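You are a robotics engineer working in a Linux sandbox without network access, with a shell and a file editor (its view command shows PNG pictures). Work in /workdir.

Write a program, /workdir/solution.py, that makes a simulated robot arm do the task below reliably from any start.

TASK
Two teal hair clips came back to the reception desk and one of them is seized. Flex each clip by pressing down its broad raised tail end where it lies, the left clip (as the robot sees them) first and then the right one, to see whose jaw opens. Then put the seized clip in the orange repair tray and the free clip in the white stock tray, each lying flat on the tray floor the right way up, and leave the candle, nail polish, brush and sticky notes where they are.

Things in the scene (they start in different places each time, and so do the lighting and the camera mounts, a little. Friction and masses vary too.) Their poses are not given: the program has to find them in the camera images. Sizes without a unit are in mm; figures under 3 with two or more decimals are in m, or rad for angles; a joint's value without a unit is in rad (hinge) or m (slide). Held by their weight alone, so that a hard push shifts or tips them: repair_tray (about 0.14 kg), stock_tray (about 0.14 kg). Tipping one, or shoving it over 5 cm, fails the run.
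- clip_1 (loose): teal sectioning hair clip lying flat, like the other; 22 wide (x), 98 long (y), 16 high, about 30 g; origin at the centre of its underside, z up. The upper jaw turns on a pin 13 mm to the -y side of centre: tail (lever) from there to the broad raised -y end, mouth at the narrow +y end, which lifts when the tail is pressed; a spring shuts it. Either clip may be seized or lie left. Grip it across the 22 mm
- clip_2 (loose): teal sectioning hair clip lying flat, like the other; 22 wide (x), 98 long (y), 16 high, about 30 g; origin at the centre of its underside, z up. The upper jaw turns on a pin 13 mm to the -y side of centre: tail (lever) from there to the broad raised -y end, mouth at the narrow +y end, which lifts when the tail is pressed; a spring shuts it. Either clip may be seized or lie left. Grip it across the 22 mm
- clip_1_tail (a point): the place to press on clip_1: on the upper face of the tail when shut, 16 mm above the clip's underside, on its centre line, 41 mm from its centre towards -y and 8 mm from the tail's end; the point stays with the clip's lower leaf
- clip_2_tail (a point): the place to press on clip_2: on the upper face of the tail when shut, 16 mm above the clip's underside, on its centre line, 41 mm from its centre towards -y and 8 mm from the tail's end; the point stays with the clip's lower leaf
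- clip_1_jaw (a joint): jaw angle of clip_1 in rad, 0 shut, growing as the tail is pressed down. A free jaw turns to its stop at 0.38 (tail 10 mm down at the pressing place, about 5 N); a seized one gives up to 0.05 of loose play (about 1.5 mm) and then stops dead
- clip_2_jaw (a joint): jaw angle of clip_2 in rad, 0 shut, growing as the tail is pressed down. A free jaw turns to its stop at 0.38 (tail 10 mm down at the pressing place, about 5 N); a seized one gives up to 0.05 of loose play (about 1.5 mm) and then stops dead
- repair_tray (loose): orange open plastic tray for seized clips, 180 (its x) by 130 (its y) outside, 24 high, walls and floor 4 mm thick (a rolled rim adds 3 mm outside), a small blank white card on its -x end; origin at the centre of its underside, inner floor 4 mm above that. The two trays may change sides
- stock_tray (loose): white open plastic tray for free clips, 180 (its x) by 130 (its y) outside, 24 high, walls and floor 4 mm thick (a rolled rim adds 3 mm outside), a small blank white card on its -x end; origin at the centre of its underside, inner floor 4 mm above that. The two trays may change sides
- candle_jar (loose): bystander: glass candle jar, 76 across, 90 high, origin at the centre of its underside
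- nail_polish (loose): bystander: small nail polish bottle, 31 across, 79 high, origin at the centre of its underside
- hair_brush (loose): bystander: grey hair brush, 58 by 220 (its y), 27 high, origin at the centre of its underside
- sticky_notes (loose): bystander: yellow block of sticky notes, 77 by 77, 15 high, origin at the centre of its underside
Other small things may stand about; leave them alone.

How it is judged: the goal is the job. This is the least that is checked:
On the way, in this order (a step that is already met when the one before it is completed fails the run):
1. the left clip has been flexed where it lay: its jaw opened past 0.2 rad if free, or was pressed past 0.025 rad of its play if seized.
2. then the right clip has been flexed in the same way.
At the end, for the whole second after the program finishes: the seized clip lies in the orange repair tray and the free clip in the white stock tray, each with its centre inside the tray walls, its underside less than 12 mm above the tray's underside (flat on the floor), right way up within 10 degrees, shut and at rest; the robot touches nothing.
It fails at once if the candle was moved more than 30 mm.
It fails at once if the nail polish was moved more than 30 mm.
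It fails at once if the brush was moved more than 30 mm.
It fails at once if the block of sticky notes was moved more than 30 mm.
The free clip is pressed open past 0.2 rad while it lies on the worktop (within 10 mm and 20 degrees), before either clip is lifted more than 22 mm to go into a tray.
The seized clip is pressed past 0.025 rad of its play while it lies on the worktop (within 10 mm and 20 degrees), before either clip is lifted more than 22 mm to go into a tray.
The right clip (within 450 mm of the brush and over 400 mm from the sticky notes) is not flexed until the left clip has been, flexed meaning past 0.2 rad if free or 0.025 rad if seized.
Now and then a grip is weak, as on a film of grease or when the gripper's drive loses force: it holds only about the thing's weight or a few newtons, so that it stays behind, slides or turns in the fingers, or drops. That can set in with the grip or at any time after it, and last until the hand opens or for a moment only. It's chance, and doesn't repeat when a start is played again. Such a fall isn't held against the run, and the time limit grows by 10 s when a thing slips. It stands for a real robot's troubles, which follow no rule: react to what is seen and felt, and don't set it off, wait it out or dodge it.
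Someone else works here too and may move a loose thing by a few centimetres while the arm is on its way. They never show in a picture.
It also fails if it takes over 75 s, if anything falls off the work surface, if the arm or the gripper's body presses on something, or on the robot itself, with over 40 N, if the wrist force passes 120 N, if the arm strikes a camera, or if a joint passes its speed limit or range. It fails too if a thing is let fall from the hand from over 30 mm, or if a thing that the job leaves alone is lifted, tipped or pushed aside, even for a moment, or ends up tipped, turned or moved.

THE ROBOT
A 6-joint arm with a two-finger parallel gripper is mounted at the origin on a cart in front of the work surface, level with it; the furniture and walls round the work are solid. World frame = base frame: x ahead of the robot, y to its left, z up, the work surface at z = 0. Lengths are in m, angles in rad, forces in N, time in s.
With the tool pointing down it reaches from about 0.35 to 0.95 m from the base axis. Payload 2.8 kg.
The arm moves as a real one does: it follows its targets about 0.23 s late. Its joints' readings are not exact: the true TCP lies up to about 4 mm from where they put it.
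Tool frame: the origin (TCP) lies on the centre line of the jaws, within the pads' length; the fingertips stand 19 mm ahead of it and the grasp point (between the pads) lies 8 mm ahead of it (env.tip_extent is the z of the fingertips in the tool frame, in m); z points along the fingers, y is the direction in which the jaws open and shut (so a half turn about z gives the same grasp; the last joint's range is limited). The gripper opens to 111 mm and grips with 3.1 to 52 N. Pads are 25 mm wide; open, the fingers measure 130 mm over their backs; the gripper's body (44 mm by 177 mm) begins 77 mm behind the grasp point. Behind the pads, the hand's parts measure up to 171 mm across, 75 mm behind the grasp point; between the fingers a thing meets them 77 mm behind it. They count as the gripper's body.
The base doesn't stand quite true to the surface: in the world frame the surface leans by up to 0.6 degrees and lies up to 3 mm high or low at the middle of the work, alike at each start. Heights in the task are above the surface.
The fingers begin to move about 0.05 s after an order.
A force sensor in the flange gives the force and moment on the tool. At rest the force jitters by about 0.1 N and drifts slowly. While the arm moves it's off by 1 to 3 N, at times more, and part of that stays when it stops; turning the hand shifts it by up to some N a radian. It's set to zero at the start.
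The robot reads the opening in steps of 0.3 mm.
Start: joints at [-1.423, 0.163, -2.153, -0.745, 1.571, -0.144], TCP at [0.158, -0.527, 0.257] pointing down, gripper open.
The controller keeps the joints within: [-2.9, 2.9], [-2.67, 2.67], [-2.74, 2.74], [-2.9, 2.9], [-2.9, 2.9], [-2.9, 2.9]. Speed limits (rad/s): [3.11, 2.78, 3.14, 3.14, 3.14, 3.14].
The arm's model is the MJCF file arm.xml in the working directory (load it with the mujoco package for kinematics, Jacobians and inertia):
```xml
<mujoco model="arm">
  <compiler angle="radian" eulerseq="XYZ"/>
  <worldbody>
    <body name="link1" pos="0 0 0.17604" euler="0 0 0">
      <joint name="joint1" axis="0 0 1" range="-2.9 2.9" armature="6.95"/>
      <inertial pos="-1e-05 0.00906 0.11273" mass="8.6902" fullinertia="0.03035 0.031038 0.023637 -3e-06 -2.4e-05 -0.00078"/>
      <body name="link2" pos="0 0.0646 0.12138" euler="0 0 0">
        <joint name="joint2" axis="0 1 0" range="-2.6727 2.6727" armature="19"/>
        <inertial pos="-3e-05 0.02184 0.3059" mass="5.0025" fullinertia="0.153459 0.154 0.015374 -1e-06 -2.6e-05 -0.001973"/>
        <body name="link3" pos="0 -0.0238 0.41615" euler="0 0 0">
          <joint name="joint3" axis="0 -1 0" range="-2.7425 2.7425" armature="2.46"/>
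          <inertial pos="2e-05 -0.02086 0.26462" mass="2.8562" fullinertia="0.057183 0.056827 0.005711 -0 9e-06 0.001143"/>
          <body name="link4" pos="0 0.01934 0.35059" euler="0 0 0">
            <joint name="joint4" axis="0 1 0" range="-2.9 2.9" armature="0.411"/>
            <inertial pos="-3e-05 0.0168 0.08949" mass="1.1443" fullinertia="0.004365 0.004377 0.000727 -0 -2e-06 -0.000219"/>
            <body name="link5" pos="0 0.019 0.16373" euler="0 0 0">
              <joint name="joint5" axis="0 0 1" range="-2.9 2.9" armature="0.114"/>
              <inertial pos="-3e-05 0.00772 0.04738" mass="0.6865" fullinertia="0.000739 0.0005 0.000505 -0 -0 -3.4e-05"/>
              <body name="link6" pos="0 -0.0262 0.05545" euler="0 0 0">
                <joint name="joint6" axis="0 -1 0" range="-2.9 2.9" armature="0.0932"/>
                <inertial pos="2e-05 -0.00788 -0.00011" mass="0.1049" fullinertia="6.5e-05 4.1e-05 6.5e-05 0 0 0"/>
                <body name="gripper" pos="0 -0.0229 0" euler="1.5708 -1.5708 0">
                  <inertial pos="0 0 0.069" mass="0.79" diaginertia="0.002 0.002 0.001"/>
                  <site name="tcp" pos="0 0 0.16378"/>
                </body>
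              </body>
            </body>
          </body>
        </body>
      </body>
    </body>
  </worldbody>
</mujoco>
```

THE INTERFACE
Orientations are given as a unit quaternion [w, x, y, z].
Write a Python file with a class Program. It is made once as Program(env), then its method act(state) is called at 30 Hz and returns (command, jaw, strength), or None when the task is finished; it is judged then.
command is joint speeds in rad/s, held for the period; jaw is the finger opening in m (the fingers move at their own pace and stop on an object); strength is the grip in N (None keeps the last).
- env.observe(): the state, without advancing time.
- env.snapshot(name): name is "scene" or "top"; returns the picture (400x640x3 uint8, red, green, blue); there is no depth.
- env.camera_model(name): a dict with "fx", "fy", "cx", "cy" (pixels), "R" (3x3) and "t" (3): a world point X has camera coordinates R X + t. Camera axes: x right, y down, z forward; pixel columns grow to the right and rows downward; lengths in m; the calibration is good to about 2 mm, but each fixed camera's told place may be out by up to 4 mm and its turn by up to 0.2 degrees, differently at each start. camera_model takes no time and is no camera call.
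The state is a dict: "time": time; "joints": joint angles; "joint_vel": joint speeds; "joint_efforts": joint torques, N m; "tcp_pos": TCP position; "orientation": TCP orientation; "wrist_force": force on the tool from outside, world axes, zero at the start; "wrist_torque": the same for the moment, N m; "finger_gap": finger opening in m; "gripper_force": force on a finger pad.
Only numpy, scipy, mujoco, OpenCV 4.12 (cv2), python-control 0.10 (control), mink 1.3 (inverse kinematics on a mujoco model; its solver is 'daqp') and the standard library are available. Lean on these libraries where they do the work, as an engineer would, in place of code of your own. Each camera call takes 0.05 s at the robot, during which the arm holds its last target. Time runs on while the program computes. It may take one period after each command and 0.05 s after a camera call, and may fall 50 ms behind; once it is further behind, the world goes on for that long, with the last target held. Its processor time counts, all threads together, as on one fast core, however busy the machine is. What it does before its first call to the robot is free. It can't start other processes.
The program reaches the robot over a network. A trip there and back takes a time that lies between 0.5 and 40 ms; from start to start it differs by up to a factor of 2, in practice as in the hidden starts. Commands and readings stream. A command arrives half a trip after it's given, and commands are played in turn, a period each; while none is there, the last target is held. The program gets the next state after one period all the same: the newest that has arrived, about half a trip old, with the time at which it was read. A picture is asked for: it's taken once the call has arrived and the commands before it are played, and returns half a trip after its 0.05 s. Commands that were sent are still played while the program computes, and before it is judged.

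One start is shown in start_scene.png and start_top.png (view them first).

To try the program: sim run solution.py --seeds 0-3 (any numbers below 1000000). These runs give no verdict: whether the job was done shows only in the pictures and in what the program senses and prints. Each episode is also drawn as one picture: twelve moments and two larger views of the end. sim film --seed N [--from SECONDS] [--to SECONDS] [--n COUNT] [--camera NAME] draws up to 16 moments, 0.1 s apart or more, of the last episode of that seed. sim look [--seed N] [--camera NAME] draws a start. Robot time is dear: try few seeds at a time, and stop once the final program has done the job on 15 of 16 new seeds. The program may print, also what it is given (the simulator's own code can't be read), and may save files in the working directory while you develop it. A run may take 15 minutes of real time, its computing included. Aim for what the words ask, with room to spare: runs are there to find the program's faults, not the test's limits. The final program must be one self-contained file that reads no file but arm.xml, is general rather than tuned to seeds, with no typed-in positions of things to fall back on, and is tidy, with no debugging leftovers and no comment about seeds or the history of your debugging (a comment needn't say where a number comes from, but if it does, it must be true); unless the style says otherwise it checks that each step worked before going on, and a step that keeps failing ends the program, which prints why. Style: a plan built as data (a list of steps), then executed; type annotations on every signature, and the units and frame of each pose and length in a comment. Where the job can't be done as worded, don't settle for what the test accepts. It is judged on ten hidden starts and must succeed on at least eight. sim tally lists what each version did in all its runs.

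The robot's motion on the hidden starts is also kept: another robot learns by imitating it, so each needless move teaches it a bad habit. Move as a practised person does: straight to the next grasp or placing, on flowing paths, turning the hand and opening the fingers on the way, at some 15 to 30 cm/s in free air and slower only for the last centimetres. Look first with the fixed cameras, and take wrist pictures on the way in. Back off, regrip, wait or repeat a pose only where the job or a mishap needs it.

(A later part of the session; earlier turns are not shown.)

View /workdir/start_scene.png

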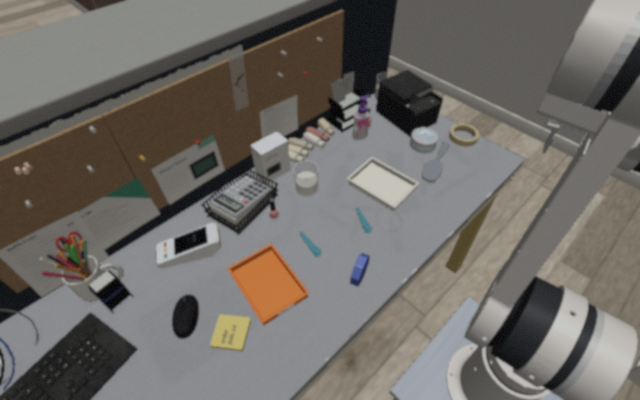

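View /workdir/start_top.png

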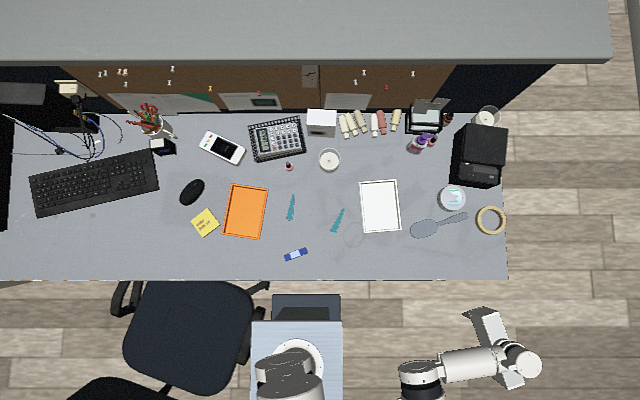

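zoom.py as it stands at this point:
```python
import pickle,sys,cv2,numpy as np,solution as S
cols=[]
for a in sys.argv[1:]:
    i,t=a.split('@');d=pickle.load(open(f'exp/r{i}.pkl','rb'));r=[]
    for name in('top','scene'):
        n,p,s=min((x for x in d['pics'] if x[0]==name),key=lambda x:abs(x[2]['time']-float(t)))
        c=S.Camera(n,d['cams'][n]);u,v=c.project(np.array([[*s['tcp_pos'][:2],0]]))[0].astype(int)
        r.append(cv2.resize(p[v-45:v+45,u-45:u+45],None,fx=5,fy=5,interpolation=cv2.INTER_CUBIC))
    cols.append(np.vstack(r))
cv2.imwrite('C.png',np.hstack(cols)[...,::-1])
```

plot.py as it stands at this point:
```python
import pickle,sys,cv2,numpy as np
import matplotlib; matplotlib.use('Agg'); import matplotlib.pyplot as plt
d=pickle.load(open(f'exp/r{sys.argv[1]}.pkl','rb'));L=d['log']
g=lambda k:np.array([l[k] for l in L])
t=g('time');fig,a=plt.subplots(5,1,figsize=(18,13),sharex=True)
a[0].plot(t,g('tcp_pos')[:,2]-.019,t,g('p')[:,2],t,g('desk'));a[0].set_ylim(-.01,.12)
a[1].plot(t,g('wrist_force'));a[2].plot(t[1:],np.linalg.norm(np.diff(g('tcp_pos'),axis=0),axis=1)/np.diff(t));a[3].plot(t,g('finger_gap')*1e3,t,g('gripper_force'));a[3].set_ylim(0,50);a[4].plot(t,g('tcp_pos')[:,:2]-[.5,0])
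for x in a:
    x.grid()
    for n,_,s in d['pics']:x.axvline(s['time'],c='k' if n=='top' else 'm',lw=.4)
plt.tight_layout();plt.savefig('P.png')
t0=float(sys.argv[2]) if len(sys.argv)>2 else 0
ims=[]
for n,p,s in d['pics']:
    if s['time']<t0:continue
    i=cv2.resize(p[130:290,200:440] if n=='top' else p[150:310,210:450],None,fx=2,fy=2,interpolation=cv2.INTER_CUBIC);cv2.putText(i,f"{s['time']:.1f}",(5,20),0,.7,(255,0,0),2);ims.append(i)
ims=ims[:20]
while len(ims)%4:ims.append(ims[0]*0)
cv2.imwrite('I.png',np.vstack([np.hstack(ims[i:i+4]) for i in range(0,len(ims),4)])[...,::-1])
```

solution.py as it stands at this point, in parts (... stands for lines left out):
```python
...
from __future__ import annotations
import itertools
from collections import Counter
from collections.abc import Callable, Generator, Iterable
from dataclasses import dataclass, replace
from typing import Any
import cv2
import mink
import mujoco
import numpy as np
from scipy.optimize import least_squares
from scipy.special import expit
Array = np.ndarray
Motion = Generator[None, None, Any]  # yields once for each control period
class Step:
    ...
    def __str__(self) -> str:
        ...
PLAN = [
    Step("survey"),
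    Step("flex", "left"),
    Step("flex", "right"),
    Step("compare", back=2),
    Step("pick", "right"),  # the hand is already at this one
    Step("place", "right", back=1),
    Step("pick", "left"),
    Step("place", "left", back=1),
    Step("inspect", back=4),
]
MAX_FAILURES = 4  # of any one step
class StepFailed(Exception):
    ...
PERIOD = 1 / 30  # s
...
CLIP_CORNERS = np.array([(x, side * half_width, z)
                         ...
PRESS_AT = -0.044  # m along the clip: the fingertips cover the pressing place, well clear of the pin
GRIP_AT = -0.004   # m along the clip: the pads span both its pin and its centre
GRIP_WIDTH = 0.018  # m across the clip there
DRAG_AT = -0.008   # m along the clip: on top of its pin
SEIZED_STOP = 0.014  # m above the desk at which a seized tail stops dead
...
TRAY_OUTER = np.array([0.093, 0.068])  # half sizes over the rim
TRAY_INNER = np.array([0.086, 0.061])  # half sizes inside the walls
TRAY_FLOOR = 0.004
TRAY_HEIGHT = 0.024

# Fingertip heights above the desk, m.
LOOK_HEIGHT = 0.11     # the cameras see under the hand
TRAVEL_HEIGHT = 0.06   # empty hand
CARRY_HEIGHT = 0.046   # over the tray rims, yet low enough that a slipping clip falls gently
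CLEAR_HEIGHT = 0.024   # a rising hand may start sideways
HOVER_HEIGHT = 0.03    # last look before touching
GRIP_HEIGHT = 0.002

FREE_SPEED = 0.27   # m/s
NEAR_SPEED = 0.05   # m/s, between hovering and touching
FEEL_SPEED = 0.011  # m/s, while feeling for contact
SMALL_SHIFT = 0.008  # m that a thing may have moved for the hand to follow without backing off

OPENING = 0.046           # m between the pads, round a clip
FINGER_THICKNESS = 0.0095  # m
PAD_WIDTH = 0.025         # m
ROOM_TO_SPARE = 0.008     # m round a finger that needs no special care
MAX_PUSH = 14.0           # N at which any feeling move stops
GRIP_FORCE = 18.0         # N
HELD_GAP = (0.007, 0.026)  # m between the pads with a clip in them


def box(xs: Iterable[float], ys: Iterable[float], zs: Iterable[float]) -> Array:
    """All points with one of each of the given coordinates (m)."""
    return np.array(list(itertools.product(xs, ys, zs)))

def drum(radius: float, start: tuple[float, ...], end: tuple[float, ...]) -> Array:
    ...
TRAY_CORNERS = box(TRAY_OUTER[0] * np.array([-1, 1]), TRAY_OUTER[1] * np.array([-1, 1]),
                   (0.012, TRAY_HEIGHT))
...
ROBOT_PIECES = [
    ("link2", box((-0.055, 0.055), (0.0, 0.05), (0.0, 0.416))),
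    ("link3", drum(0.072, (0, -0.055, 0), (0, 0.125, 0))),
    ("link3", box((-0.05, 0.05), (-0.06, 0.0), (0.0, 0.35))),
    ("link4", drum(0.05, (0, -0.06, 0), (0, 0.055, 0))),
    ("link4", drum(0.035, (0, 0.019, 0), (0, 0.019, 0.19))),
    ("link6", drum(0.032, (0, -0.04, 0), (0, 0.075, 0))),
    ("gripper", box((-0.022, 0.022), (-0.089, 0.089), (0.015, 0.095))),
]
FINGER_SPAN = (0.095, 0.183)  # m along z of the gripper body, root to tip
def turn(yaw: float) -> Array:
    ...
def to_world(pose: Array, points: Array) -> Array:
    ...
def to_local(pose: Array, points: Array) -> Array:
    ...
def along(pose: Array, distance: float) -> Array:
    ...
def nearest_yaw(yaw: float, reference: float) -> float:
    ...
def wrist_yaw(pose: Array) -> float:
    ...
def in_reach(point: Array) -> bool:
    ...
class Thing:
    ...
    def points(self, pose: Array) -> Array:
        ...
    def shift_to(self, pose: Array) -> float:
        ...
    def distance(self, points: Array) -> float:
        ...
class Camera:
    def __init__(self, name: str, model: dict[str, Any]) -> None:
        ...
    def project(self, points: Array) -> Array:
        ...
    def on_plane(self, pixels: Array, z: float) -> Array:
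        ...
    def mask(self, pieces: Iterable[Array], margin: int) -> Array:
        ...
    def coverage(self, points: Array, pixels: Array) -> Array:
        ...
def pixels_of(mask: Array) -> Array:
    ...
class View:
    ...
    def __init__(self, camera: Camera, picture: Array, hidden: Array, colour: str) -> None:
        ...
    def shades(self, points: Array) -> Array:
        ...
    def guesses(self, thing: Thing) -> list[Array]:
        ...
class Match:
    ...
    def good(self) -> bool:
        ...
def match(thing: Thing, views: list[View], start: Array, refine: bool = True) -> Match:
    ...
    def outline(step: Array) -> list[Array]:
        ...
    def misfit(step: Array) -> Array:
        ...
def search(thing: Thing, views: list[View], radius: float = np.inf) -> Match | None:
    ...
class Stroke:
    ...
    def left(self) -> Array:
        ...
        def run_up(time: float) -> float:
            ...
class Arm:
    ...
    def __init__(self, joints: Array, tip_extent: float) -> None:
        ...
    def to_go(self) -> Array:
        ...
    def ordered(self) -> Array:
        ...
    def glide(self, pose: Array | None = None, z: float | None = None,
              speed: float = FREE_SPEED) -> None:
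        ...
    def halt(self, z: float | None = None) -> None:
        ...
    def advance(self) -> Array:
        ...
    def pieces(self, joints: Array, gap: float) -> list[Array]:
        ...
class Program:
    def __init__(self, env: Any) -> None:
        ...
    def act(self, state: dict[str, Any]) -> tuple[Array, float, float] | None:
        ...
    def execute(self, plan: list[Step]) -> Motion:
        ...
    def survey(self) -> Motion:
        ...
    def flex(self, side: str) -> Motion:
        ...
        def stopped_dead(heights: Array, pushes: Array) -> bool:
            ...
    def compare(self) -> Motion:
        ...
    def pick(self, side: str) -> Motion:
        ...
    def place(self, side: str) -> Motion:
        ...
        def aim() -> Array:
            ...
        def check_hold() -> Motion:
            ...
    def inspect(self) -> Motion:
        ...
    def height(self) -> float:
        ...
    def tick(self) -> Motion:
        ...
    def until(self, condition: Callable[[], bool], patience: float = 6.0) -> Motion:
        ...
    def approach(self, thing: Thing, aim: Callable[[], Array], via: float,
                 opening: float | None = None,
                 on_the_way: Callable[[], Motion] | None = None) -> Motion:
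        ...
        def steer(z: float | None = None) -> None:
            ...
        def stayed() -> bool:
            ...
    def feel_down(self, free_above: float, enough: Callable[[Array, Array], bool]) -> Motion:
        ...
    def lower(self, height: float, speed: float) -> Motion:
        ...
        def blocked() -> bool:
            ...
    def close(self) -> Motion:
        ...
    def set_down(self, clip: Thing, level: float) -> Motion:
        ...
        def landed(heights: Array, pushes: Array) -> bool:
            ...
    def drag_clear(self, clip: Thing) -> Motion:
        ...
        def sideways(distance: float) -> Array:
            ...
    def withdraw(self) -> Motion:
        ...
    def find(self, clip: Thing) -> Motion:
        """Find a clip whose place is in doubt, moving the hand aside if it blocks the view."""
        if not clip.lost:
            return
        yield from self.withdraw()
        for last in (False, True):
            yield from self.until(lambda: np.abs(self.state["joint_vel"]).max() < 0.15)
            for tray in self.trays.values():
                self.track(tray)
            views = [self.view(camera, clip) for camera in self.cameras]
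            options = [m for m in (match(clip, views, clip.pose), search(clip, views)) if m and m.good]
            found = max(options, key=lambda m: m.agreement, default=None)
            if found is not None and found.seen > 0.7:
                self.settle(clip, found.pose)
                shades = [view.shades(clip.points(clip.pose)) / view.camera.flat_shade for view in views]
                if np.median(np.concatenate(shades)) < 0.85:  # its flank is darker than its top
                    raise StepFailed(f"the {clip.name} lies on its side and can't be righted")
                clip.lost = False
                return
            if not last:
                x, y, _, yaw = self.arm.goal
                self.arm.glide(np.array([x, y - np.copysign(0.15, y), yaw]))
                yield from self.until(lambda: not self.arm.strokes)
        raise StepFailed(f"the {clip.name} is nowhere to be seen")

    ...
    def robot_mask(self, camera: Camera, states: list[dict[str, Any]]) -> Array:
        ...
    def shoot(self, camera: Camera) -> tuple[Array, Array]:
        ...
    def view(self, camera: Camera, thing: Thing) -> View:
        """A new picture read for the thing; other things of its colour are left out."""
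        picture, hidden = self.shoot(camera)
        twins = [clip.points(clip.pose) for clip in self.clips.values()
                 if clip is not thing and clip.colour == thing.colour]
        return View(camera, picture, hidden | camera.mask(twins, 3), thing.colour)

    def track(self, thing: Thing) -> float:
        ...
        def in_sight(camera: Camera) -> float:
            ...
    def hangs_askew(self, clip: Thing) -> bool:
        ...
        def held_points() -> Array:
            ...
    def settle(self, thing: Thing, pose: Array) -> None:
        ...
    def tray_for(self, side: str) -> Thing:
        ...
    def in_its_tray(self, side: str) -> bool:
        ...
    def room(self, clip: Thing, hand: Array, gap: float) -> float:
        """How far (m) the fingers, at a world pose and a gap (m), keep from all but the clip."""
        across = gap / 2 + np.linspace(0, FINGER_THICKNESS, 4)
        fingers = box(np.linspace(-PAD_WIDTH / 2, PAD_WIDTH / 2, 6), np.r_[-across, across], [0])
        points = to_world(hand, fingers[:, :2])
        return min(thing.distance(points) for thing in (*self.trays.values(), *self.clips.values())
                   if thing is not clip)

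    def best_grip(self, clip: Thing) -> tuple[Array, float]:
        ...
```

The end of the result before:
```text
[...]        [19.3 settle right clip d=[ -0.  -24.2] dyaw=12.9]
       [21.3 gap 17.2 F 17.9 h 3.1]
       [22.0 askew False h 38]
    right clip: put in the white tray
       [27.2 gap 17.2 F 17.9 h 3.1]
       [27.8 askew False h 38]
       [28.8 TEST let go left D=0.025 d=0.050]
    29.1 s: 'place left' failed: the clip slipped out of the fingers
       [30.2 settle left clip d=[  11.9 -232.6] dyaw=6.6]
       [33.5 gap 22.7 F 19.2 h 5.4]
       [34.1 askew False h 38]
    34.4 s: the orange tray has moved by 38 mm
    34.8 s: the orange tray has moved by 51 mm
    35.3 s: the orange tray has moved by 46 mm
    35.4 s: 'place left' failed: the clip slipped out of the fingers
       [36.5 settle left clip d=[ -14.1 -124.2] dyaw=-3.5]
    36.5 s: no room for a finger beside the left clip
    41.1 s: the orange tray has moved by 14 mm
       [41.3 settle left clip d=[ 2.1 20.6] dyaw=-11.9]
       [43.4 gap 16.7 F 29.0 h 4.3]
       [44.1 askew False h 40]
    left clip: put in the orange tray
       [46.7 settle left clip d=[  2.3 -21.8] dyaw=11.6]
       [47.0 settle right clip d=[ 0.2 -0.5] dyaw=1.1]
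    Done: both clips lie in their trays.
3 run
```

```bash
cd /workdir; python zoom.py 360723771@14.2 360723771@31.1 360723771@34.1 418816273@14.1 796806923@30.2 796806923@34.1; cp C.png C1.png; python plot.py 796806923 28.5
```

View /workdir/C1.png

View /workdir/I.png

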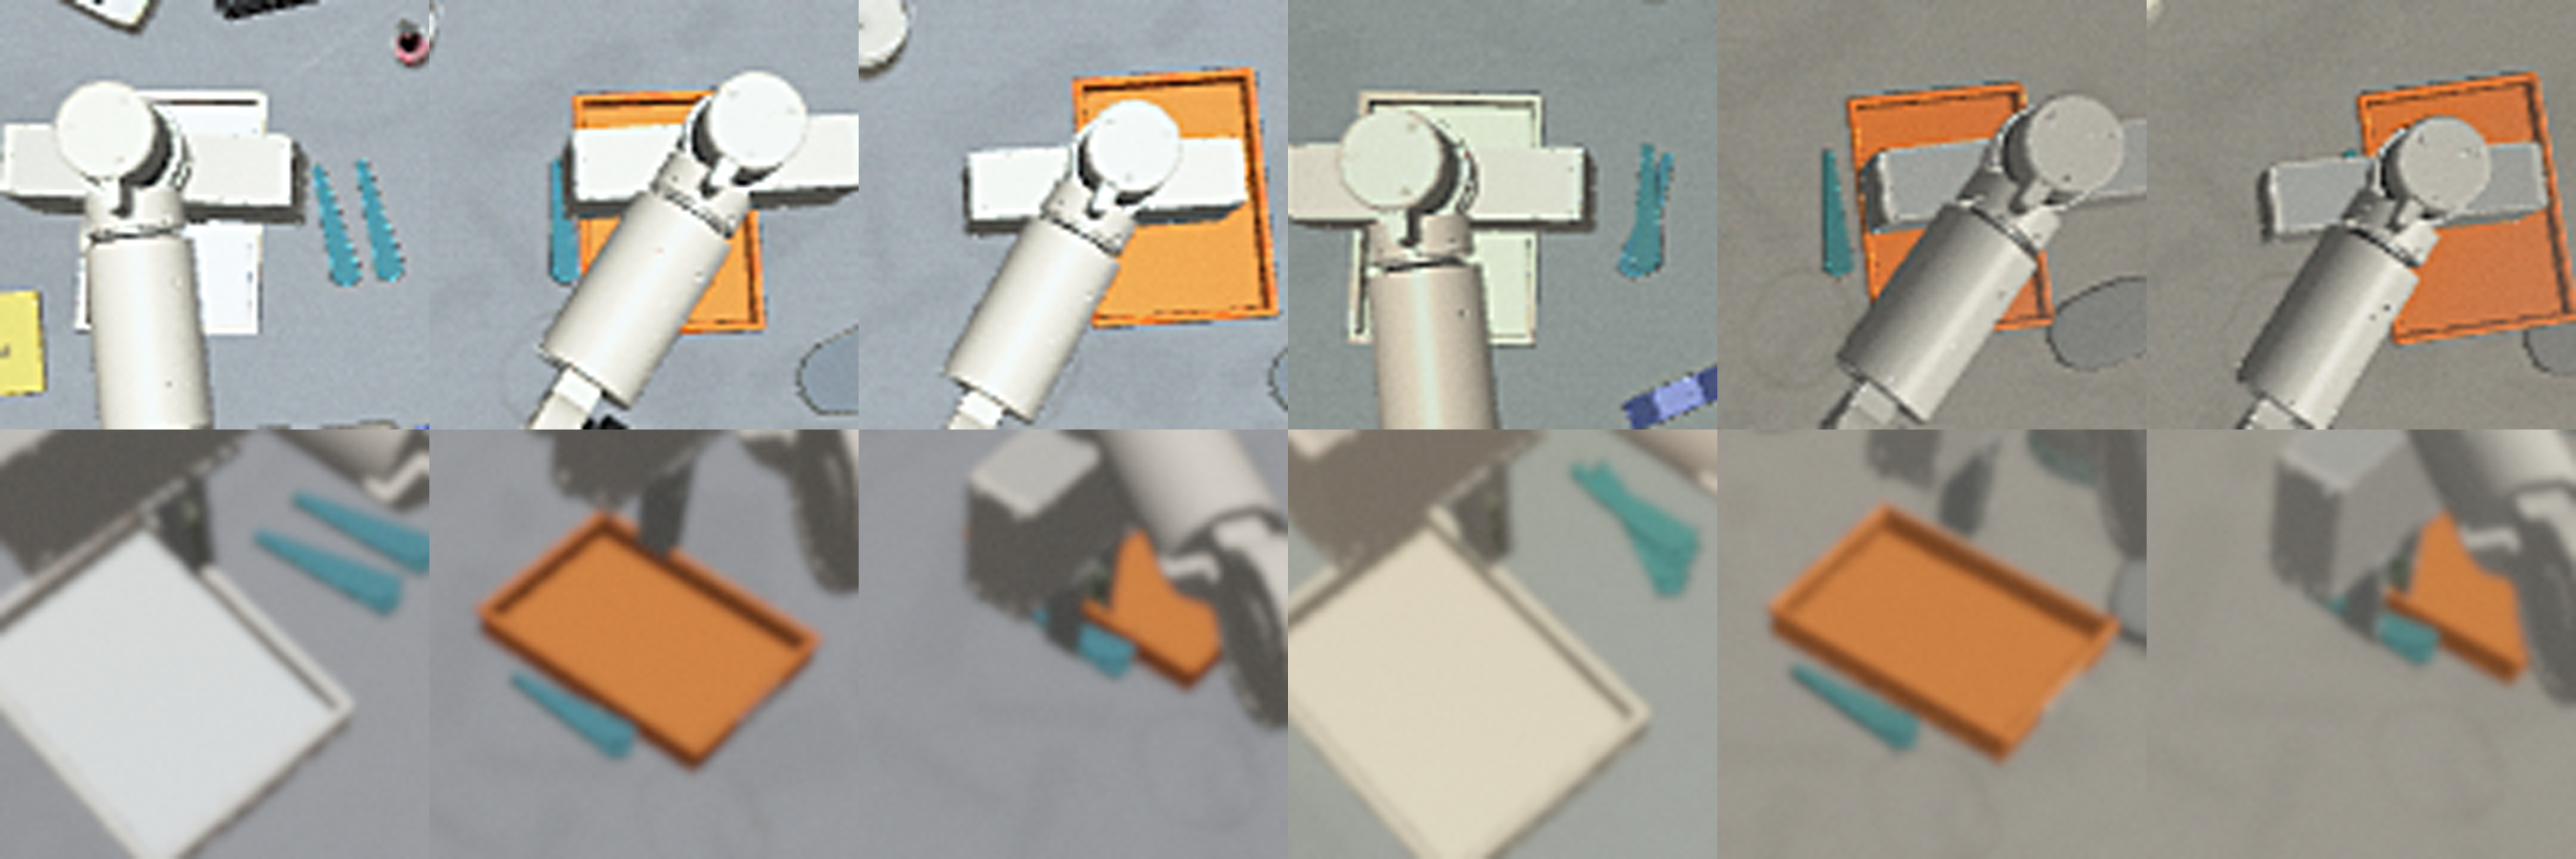

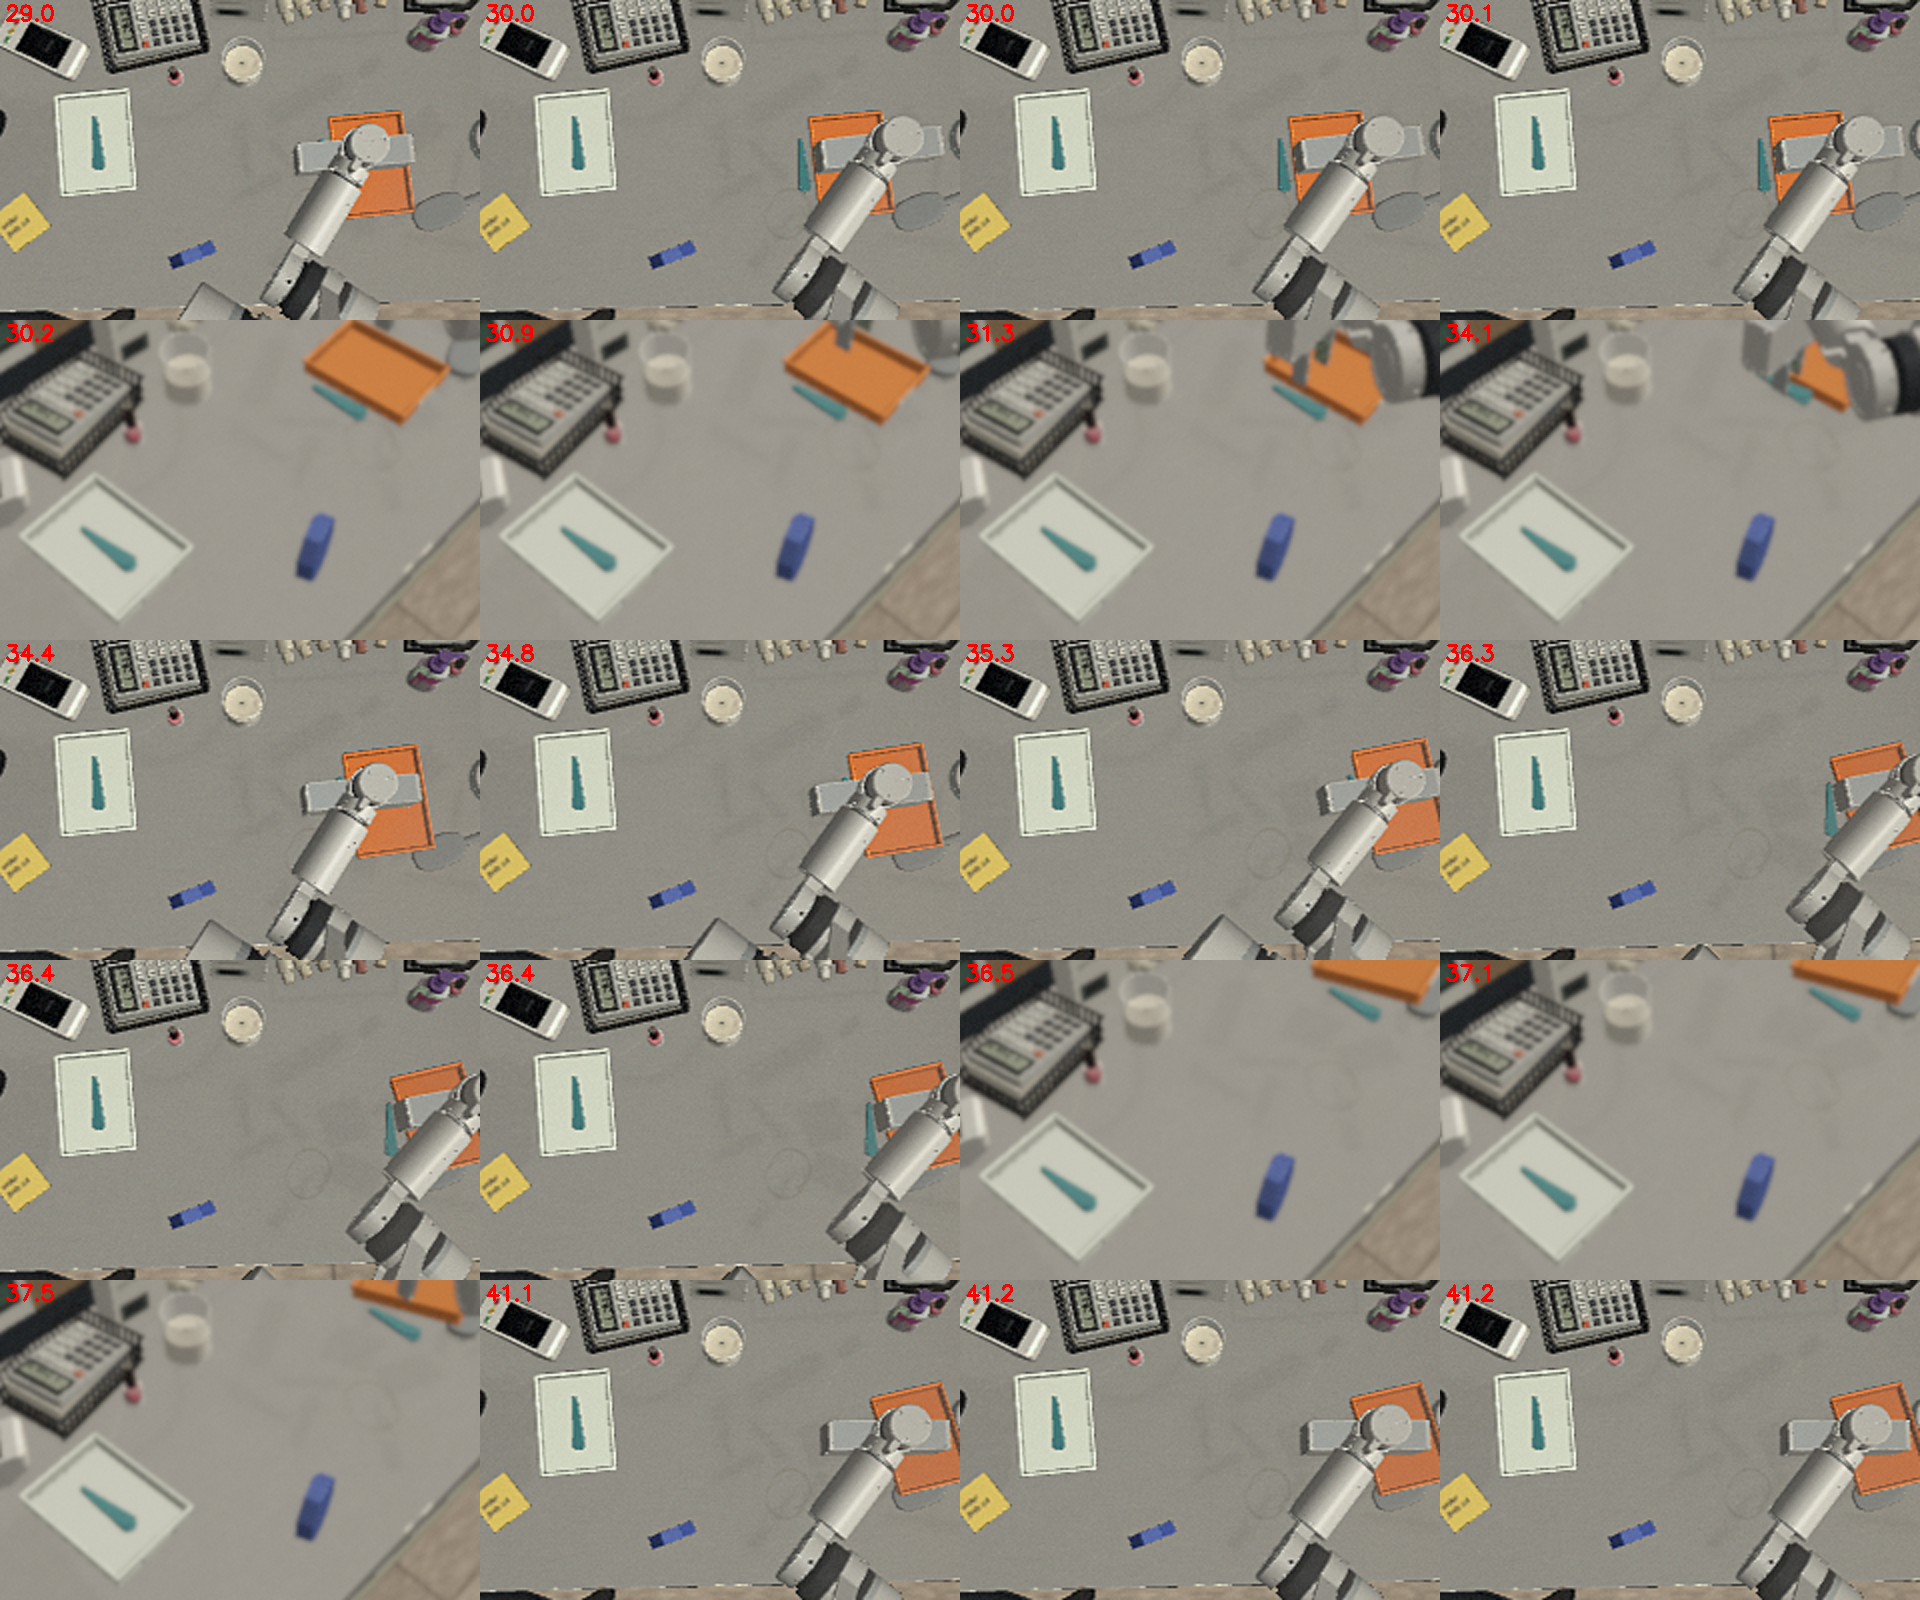

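```bash
cd /workdir; python - <<'E'
s=open('solution.py').read()
def rep(a,b):
    global s
    assert s.count(a)==1,a
    s=s.replace(a,b)
rep('''        """How far (m) the fingers, at a world pose and a gap (m), keep from all but the clip."""
        across = gap / 2 + np.linspace(0, FINGER_THICKNESS, 4)
        fingers = box(np.linspace(-PAD_WIDTH / 2, PAD_WIDTH / 2, 6), np.r_[-across, across], [0])
        points = to_world(hand, fingers[:, :2])
''','''        """How far (m) all else keeps from fingers that shut from a gap (m) at a world pose."""
        swept = box(np.linspace(-1, 1, 6) * PAD_WIDTH / 2,
                    np.linspace(-1, 1, 21) * (gap / 2 + FINGER_THICKNESS), [0])
        points = to_world(hand, swept[:, :2])
''')
rep('HELD_GAP = (0.007, 0.026)','HELD_GAP = (0.007, 0.0225)')
rep('CARRY_HEIGHT = 0.046','CARRY_HEIGHT = 0.042')
rep('camera.mask(twins, 3)','camera.mask(twins, 1)')
rep('if found is not None and found.seen > 0.7:','if found is not None and (last or found.seen > 0.7):')
open('solution.py','w').write(s)
E
cat > turntail.py <<'E'

_Dev = Program
class Program(_Dev):
    """First grip is taken far from the centre and softly, so that the clip turns."""
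    def pick(s, side):
        global GRIP_AT, GRIP_FORCE
        first = not hasattr(s,'done'); s.done=1
        GRIP_AT, GRIP_FORCE = (-.04, 3.1) if first else (-.004, 18.)
        yield from super().pick(side)
E
(cat solution.py devtail.py; echo 'DIST=[(.1,.03),(.028,.035),(.04,.025),(.1,.03)]'; cat droptail.py) > drop.py; cat solution.py devtail.py turntail.py > turn.py;  sim run drop.py --seeds 16,17,20 | grep -v drawn; sim run turn.py --seeds 21 | grep -v drawn
```

```text
seed 16: ran (45.02 s, 0.53 s of it while the program computed)
  peaks (forces smoothed over 0.04 s; joint_speed as a share of its limit): {'wrist_N': 16.0, 'joint_speed': 0.29}; upsets: ['clip_1 was moved 20 mm at 2.0 s']
  printed:
    log 666338605
    3.7 s: the right clip has moved by 21 mm
       [3.7 settle right clip d=[20.   4.4] dyaw=0.3]
    left clip: its tail sank 0.5 mm under load and stopped at z = 11.7 mm
    right clip: its tail sank 7.2 mm under load and stopped at z = 4.0 mm
    The left clip is seized.
       [11.4 gap 17.7 F 16.9 h 3.1]
       [12.0 askew False h 37]
       [12.8 TEST let go right D=0.1 d=0.125]
    13.1 s: 'place right' failed: the clip slipped out of the fingers
       [14.2 settle right clip d=[-88.9 210.2] dyaw=39.5]
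    14.2 s: no room for a finger beside the right clip
       [19.4 settle right clip d=[-0.6 21.8] dyaw=-13.1]
       [22.5 gap 17.7 F 17.9 h 2.7]
       [23.1 askew False h 37]
    right clip: put in the white tray
       [28.2 gap 17.7 F 17.6 h 3.1]
       [28.8 askew False h 37]
       [29.8 TEST let go left D=0.03 d=0.058]
    30.1 s: 'place left' failed: the clip slipped out of the fingers
       [31.2 settle left clip d=[ -52.7 -238.6] dyaw=-12.2]
    31.2 s: no room for a finger beside the left clip
       [36.2 settle left clip d=[ 0.1 20.7] dyaw=-16.4]
       [39.3 gap 17.5 F 22.3 h 3.1]
       [39.9 askew False h 37]
    left clip: put in the orange tray
       [43.3 settle left clip d=[1.4 4.1] dyaw=-0.9]
       [43.6 settle right clip d=[1.4 3.8] dyaw=3.2]
    Done: both clips lie in their trays.
seed 17: ran (56.08 s, 0.59 s of it while the program computed)
  peaks (forces smoothed over 0.04 s; joint_speed as a share of its limit): {'wrist_N': 18.29, 'joint_speed': 0.27}
  printed:
    log 673476360
    left clip: its tail sank 0.4 mm under load and stopped at z = 11.5 mm
    right clip: its tail sank 6.3 mm under load and stopped at z = 5.0 mm
    The left clip is seized.
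       [11.3 gap 17.5 F 18.0 h 3.3]
       [12.0 askew False h 39]
       [12.6 TEST let go right D=0.1 d=0.127]
    13.0 s: 'place right' failed: the clip slipped out of the fingers
       [15.5 settle right clip d=[-24.3 176.1] dyaw=5.4]
    15.5 s: no room for a finger beside the right clip
       [19.4 settle right clip d=[ -5.2 -26.4] dyaw=-14.9]
       [22.5 gap 17.2 F 19.9 h 3.2]
       [23.1 askew True h 38]
    25.6 s: 'place right' failed: the clip turned in the fingers and was put back
       [26.7 settle right clip d=[0.9 3.3] dyaw=0.8]
    26.7 s: no room for a finger beside the right clip
       [31.3 settle right clip d=[  3.  -25.6] dyaw=9.0]
       [33.4 gap 17.0 F 17.7 h 3.1]
       [34.1 askew False h 38]
    right clip: put in the white tray
       [37.7 settle left clip d=[ 3.5 -4.2] dyaw=0.3]
       [39.4 gap 17.2 F 17.9 h 3.1]
       [40.1 askew False h 38]
       [41.0 TEST let go left D=0.03 d=0.058]
    41.3 s: 'place left' failed: the clip slipped out of the fingers
       [42.4 settle left clip d=[  80.9 -232.6] dyaw=12.8]
    42.4 s: no room for a finger beside the left clip
       [47.5 settle left clip d=[ 1.2 22.2] dyaw=-12.6]
       [50.5 gap 17.0 F 29.2 h 3.5]
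       [51.2 askew False h 39]
    left clip: put in the orange tray
       [54.4 settle left clip d=[1.9 3.1] dyaw=-1.0]
       [54.7 settle right clip d=[-0.4  4.3] dyaw=-0.5]
    Done: both clips lie in their trays.
seed 20: ran (43.94 s, 0.49 s of it while the program computed)
  peaks (forces smoothed over 0.04 s; joint_speed as a share of its limit): {'wrist_N': 18.35, 'joint_speed': 0.34}; upsets: ['clip_1 was moved 26 mm at 2.0 s']
  printed:
    log 665733894
    3.6 s: the right clip has moved by 27 mm
       [3.6 settle right clip d=[-16.5  20.5] dyaw=0.4]
    left clip: its tail sank 0.7 mm under load and stopped at z = 11.5 mm
    right clip: its tail sank 7.2 mm under load and stopped at z = 4.4 mm
    The left clip is seized.
       [11.2 gap 17.5 F 16.8 h 3.1]
       [11.8 askew False h 38]
       [12.6 TEST let go right D=0.04 d=0.068]
    13.0 s: 'place right' failed: the clip slipped out of the fingers
       [14.1 settle right clip d=[111.8 193.1] dyaw=-15.4]
    14.1 s: no room for a finger beside the right clip
       [19.3 settle right clip d=[  2.3 -25. ] dyaw=8.2]
       [21.4 gap 17.0 F 17.9 h 3.1]
       [22.1 askew False h 37]
    right clip: put in the white tray
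       [27.2 gap 17.2 F 17.9 h 3.1]
       [27.9 askew False h 39]
       [28.8 TEST let go left D=0.025 d=0.050]
    29.1 s: 'place left' failed: the clip slipped out of the fingers
       [30.2 settle left clip d=[  13.1 -235. ] dyaw=2.7]
    30.2 s: no room for a finger beside the left clip
       [35.2 settle left clip d=[ 2.8 21.8] dyaw=-15.1]
       [38.4 gap 16.7 F 29.8 h 3.7]
       [39.0 askew False h 40]
    left clip: put in the orange tray
       [42.3 settle left clip d=[-0.6 -3.7] dyaw=0.0]
       [42.5 settle right clip d=[ 0.  -0.4] dyaw=1.4]
    Done: both clips lie in their trays.
3 run
seed 21: ran (23.32 s, 0.28 s of it while the program computed)
  peaks (forces smoothed over 0.04 s; joint_speed as a share of its limit): {'wrist_N': 16.74, 'joint_speed': 0.54}
  printed:
    log 704884384
    left clip: its tail sank 0.5 mm under load and stopped at z = 11.7 mm
    right clip: its tail sank 5.6 mm under load and stopped at z = 6.0 mm
    The left clip is seized.
       [9.6 settle right clip d=[ 2.8 -1.5] dyaw=-0.8]
       [11.1 gap 21.1 F 3.1 h 3.0]
       [11.7 askew False h 36]
    right clip: put in the white tray
       [17.3 gap 17.5 F 17.7 h 3.0]
       [18.0 askew False h 38]
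    left clip: put in the orange tray
       [21.7 settle left clip d=[4.8 4.2] dyaw=-2.5]
       [22.0 settle right clip d=[0.3 4.7] dyaw=2.3]
    Done: both clips lie in their trays.
1 run
```

```bash
cd /workdir; cat > ask.py <<'E'
import pickle,numpy as np,cv2,solution as S,mink
ims=[]
for i,t,g in(('704884384',11.7,.04),('704884384',18.0,.004),('665733894',11.8,.004),('673476360',23.1,.004)):
    d=pickle.load(open(f'exp/r{i}.pkl','rb'));n,p,st=min(d['pics'],key=lambda x:abs(x[2]['time']-t));row=[]
    for pitch in(0,.25,.5,-.5):
        class E:
            tip_extent=.019
            observe=lambda s:st
            camera_model=lambda s,n:d['cams'][n]
            def snapshot(s,n):return q
        P=S.Program(E());P.cameras[1].place=d['places'][1];c=P.cameras[1];P.grip=np.array([g,0,0]);q=p.copy()
        if pitch:
            X=S.CLIP_CORNERS+[g,0,0];X=X@np.array([[np.cos(pitch),0,-np.sin(pitch)],[0,1,0],[np.sin(pitch),0,np.cos(pitch)]])
            yaw=mink.SO3(st['orientation']).compute_yaw_radians();X=np.c_[S.to_world(np.r_[st['tcp_pos'][:2],yaw],X[:,:2]),X[:,2]+P.height-.002]
            q[c.mask([X],0)&~c.mask(P.arm.pieces(st['joints'],st['finger_gap']),0)]=(75,135,130)
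        r=P.hangs_askew(S.Thing('c','teal',S.CLIP_CORNERS,.003,np.zeros(3)));print(i,t,pitch,r)
        u,v=c.project(st['tcp_pos'][None])[0].astype(int);row.append(cv2.resize(q[v-30:v+40,u-40:u+40],None,fx=4,fy=4))
    ims.append(np.hstack(row))
cv2.imwrite('C.png',np.vstack(ims)[...,::-1])
E
python ask.py
```

View /workdir/C.png

```text
704884384 11.7 0 False
704884384 11.7 0.25 False
704884384 11.7 0.5 True
704884384 11.7 -0.5 False
704884384 18.0 0 False
704884384 18.0 0.25 False
704884384 18.0 0.5 False
704884384 18.0 -0.5 False
665733894 11.8 0 False
665733894 11.8 0.25 False
665733894 11.8 0.5 False
665733894 11.8 -0.5 False
673476360 23.1 0 True
673476360 23.1 0.25 True
673476360 23.1 0.5 True
673476360 23.1 -0.5 True
```

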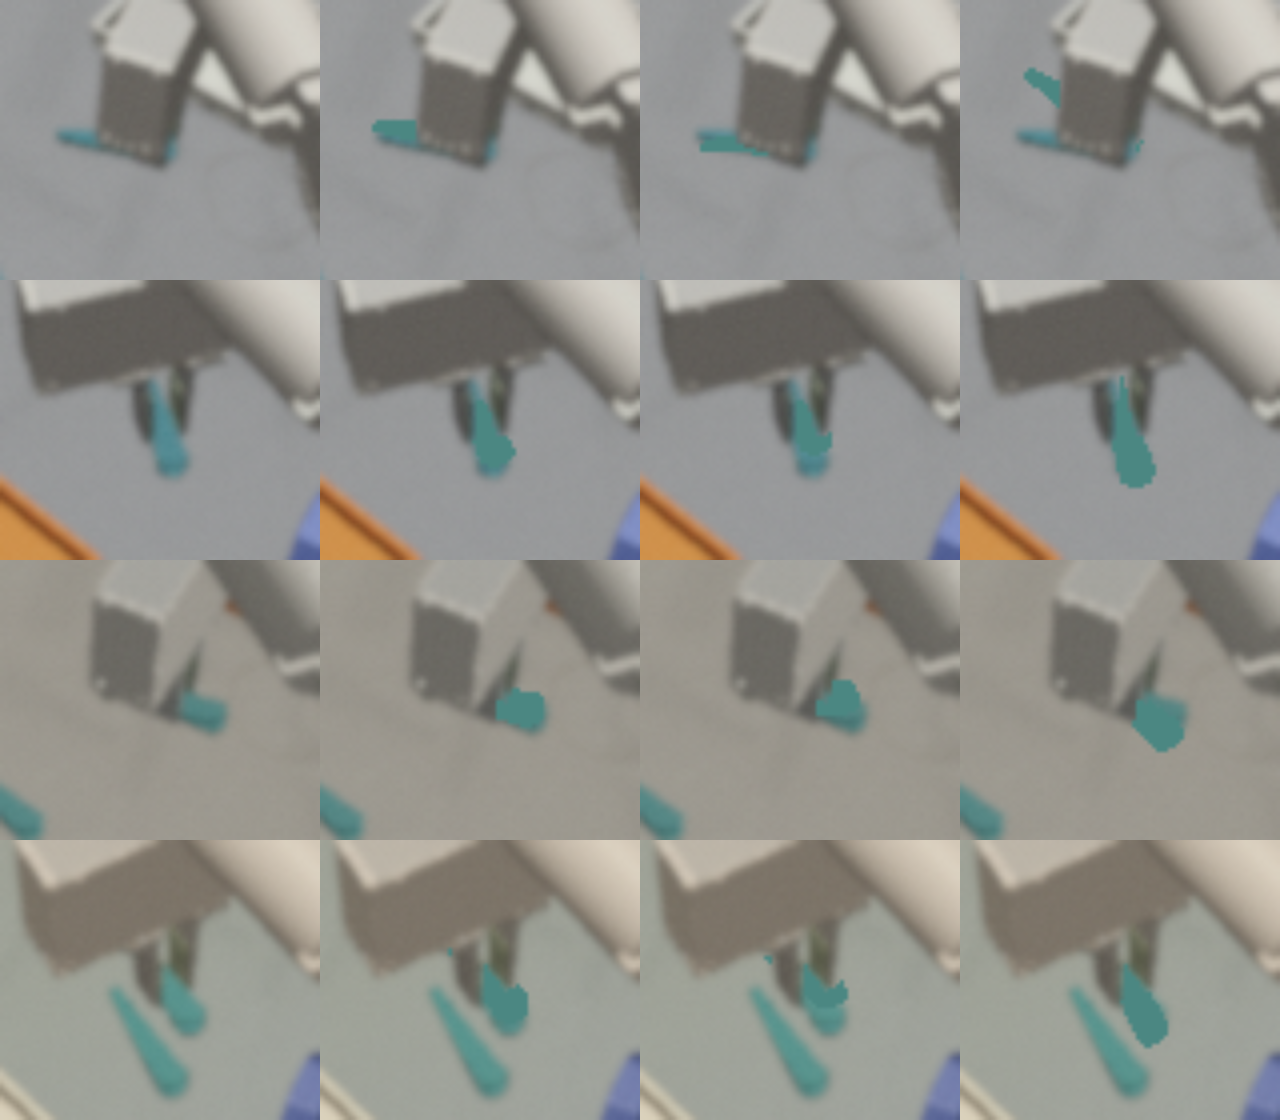

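```bash
cd /workdir; cat > ask2.py <<'E'
import pickle,numpy as np,cv2,solution as S,mink
from dataclasses import replace
cases=[('704884384',11.7,.04),('704884384',18.0,.004)]+[('665733894',t,.004) for t in(11.8,22.1,27.9,39)]+[('673476360',t,.004) for t in(12,23.1,34.1,40.1,51.2)]+[('666338605',t,.004) for t in(12,23.1,28.8,39.9)]
for i,t,g in cases:
    d=pickle.load(open(f'exp/r{i}.pkl','rb'));n,p,st=min(d['pics'],key=lambda x:abs(x[2]['time']-t))
    b=[l for l in d['log'] if l['time']<st['time']-.01][-1]
    c=S.Camera(n,d['cams'][n]);c.place=d['places'][1];arm=S.Arm(st['joints'],.019)
    mid=(b['tcp_pos']+st['tcp_pos'])/2;yaw=mink.SO3(st['orientation']).compute_yaw_radians()
    h=c.mask([np.vstack(x) for x in zip(*(arm.pieces(s['joints'],s['finger_gap']) for s in(b,st)))],1)
    pose=S.along(np.r_[mid[:2],yaw],g);th=S.Thing('c','teal',S.CLIP_CORNERS,.003,pose,mid[2]-.022);out=[]
    v=S.View(c,p,h,'teal')
    for pitch in(0,.4,.8,-.4,-.8):
        X=(S.CLIP_CORNERS+[g,0,0])@np.array([[np.cos(pitch),0,-np.sin(pitch)],[0,1,0],[np.sin(pitch),0,np.cos(pitch)]])-[g,0,0]
        t2=replace(th,corners=X);m=S.match(t2,[v],pose,refine=False);out.append(f'{m.seen:.2f}/{m.agreement:.2f}')
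    m=S.match(th,[v],pose)
    print(i,t,*out,'| fit',f'{m.agreement:.2f} {th.shift_to(m.pose)*1e3:.0f}')
E
python ask2.py
```

```text
704884384 11.7 0.23/0.09 0.20/0.83 0.27/0.01 0.19/0.00 0.07/0.01 | fit 0.95 25
704884384 18.0 0.45/0.92 0.34/0.76 0.10/0.45 0.47/0.89 0.48/0.87 | fit 1.00 5
665733894 11.8 0.39/0.96 0.32/0.80 0.13/0.17 0.41/0.66 0.40/0.37 | fit 1.00 4
665733894 22.1 0.39/0.98 0.28/0.71 0.04/0.13 0.42/0.81 0.43/0.59 | fit 1.00 4
665733894 27.9 0.38/1.00 0.27/0.72 0.02/0.06 0.41/0.84 0.42/0.65 | fit 1.00 2
665733894 39 0.38/0.99 0.23/0.58 0.03/0.01 0.42/0.79 0.44/0.55 | fit 1.00 2
673476360 12 0.40/0.96 0.29/0.66 0.06/0.08 0.43/0.86 0.44/0.68 | fit 1.00 4
673476360 23.1 0.41/0.98 0.29/0.73 0.05/0.28 0.44/0.91 0.45/0.77 | fit 0.81 2
673476360 34.1 0.40/0.96 0.30/0.66 0.05/0.15 0.43/0.93 0.44/0.80 | fit 1.00 3
673476360 40.1 0.40/0.87 0.28/0.61 0.03/0.24 0.43/0.92 0.44/0.93 | fit 1.00 6
673476360 51.2 0.36/0.91 0.22/0.51 0.02/0.02 0.40/0.89 0.42/0.78 | fit 1.00 5
666338605 12 0.38/0.97 0.23/0.69 0.02/0.15 0.42/0.90 0.43/0.79 | fit 1.00 3
666338605 23.1 0.42/0.97 0.32/0.72 0.06/0.25 0.45/0.93 0.46/0.82 | fit 0.89 4
666338605 28.8 0.37/0.84 0.29/0.52 0.05/0.08 0.40/0.93 0.41/0.86 | fit 1.00 8
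666338605 39.9 0.37/0.93 0.23/0.60 0.02/0.08 0.42/0.91 0.44/0.79 | fit 1.00 4
```

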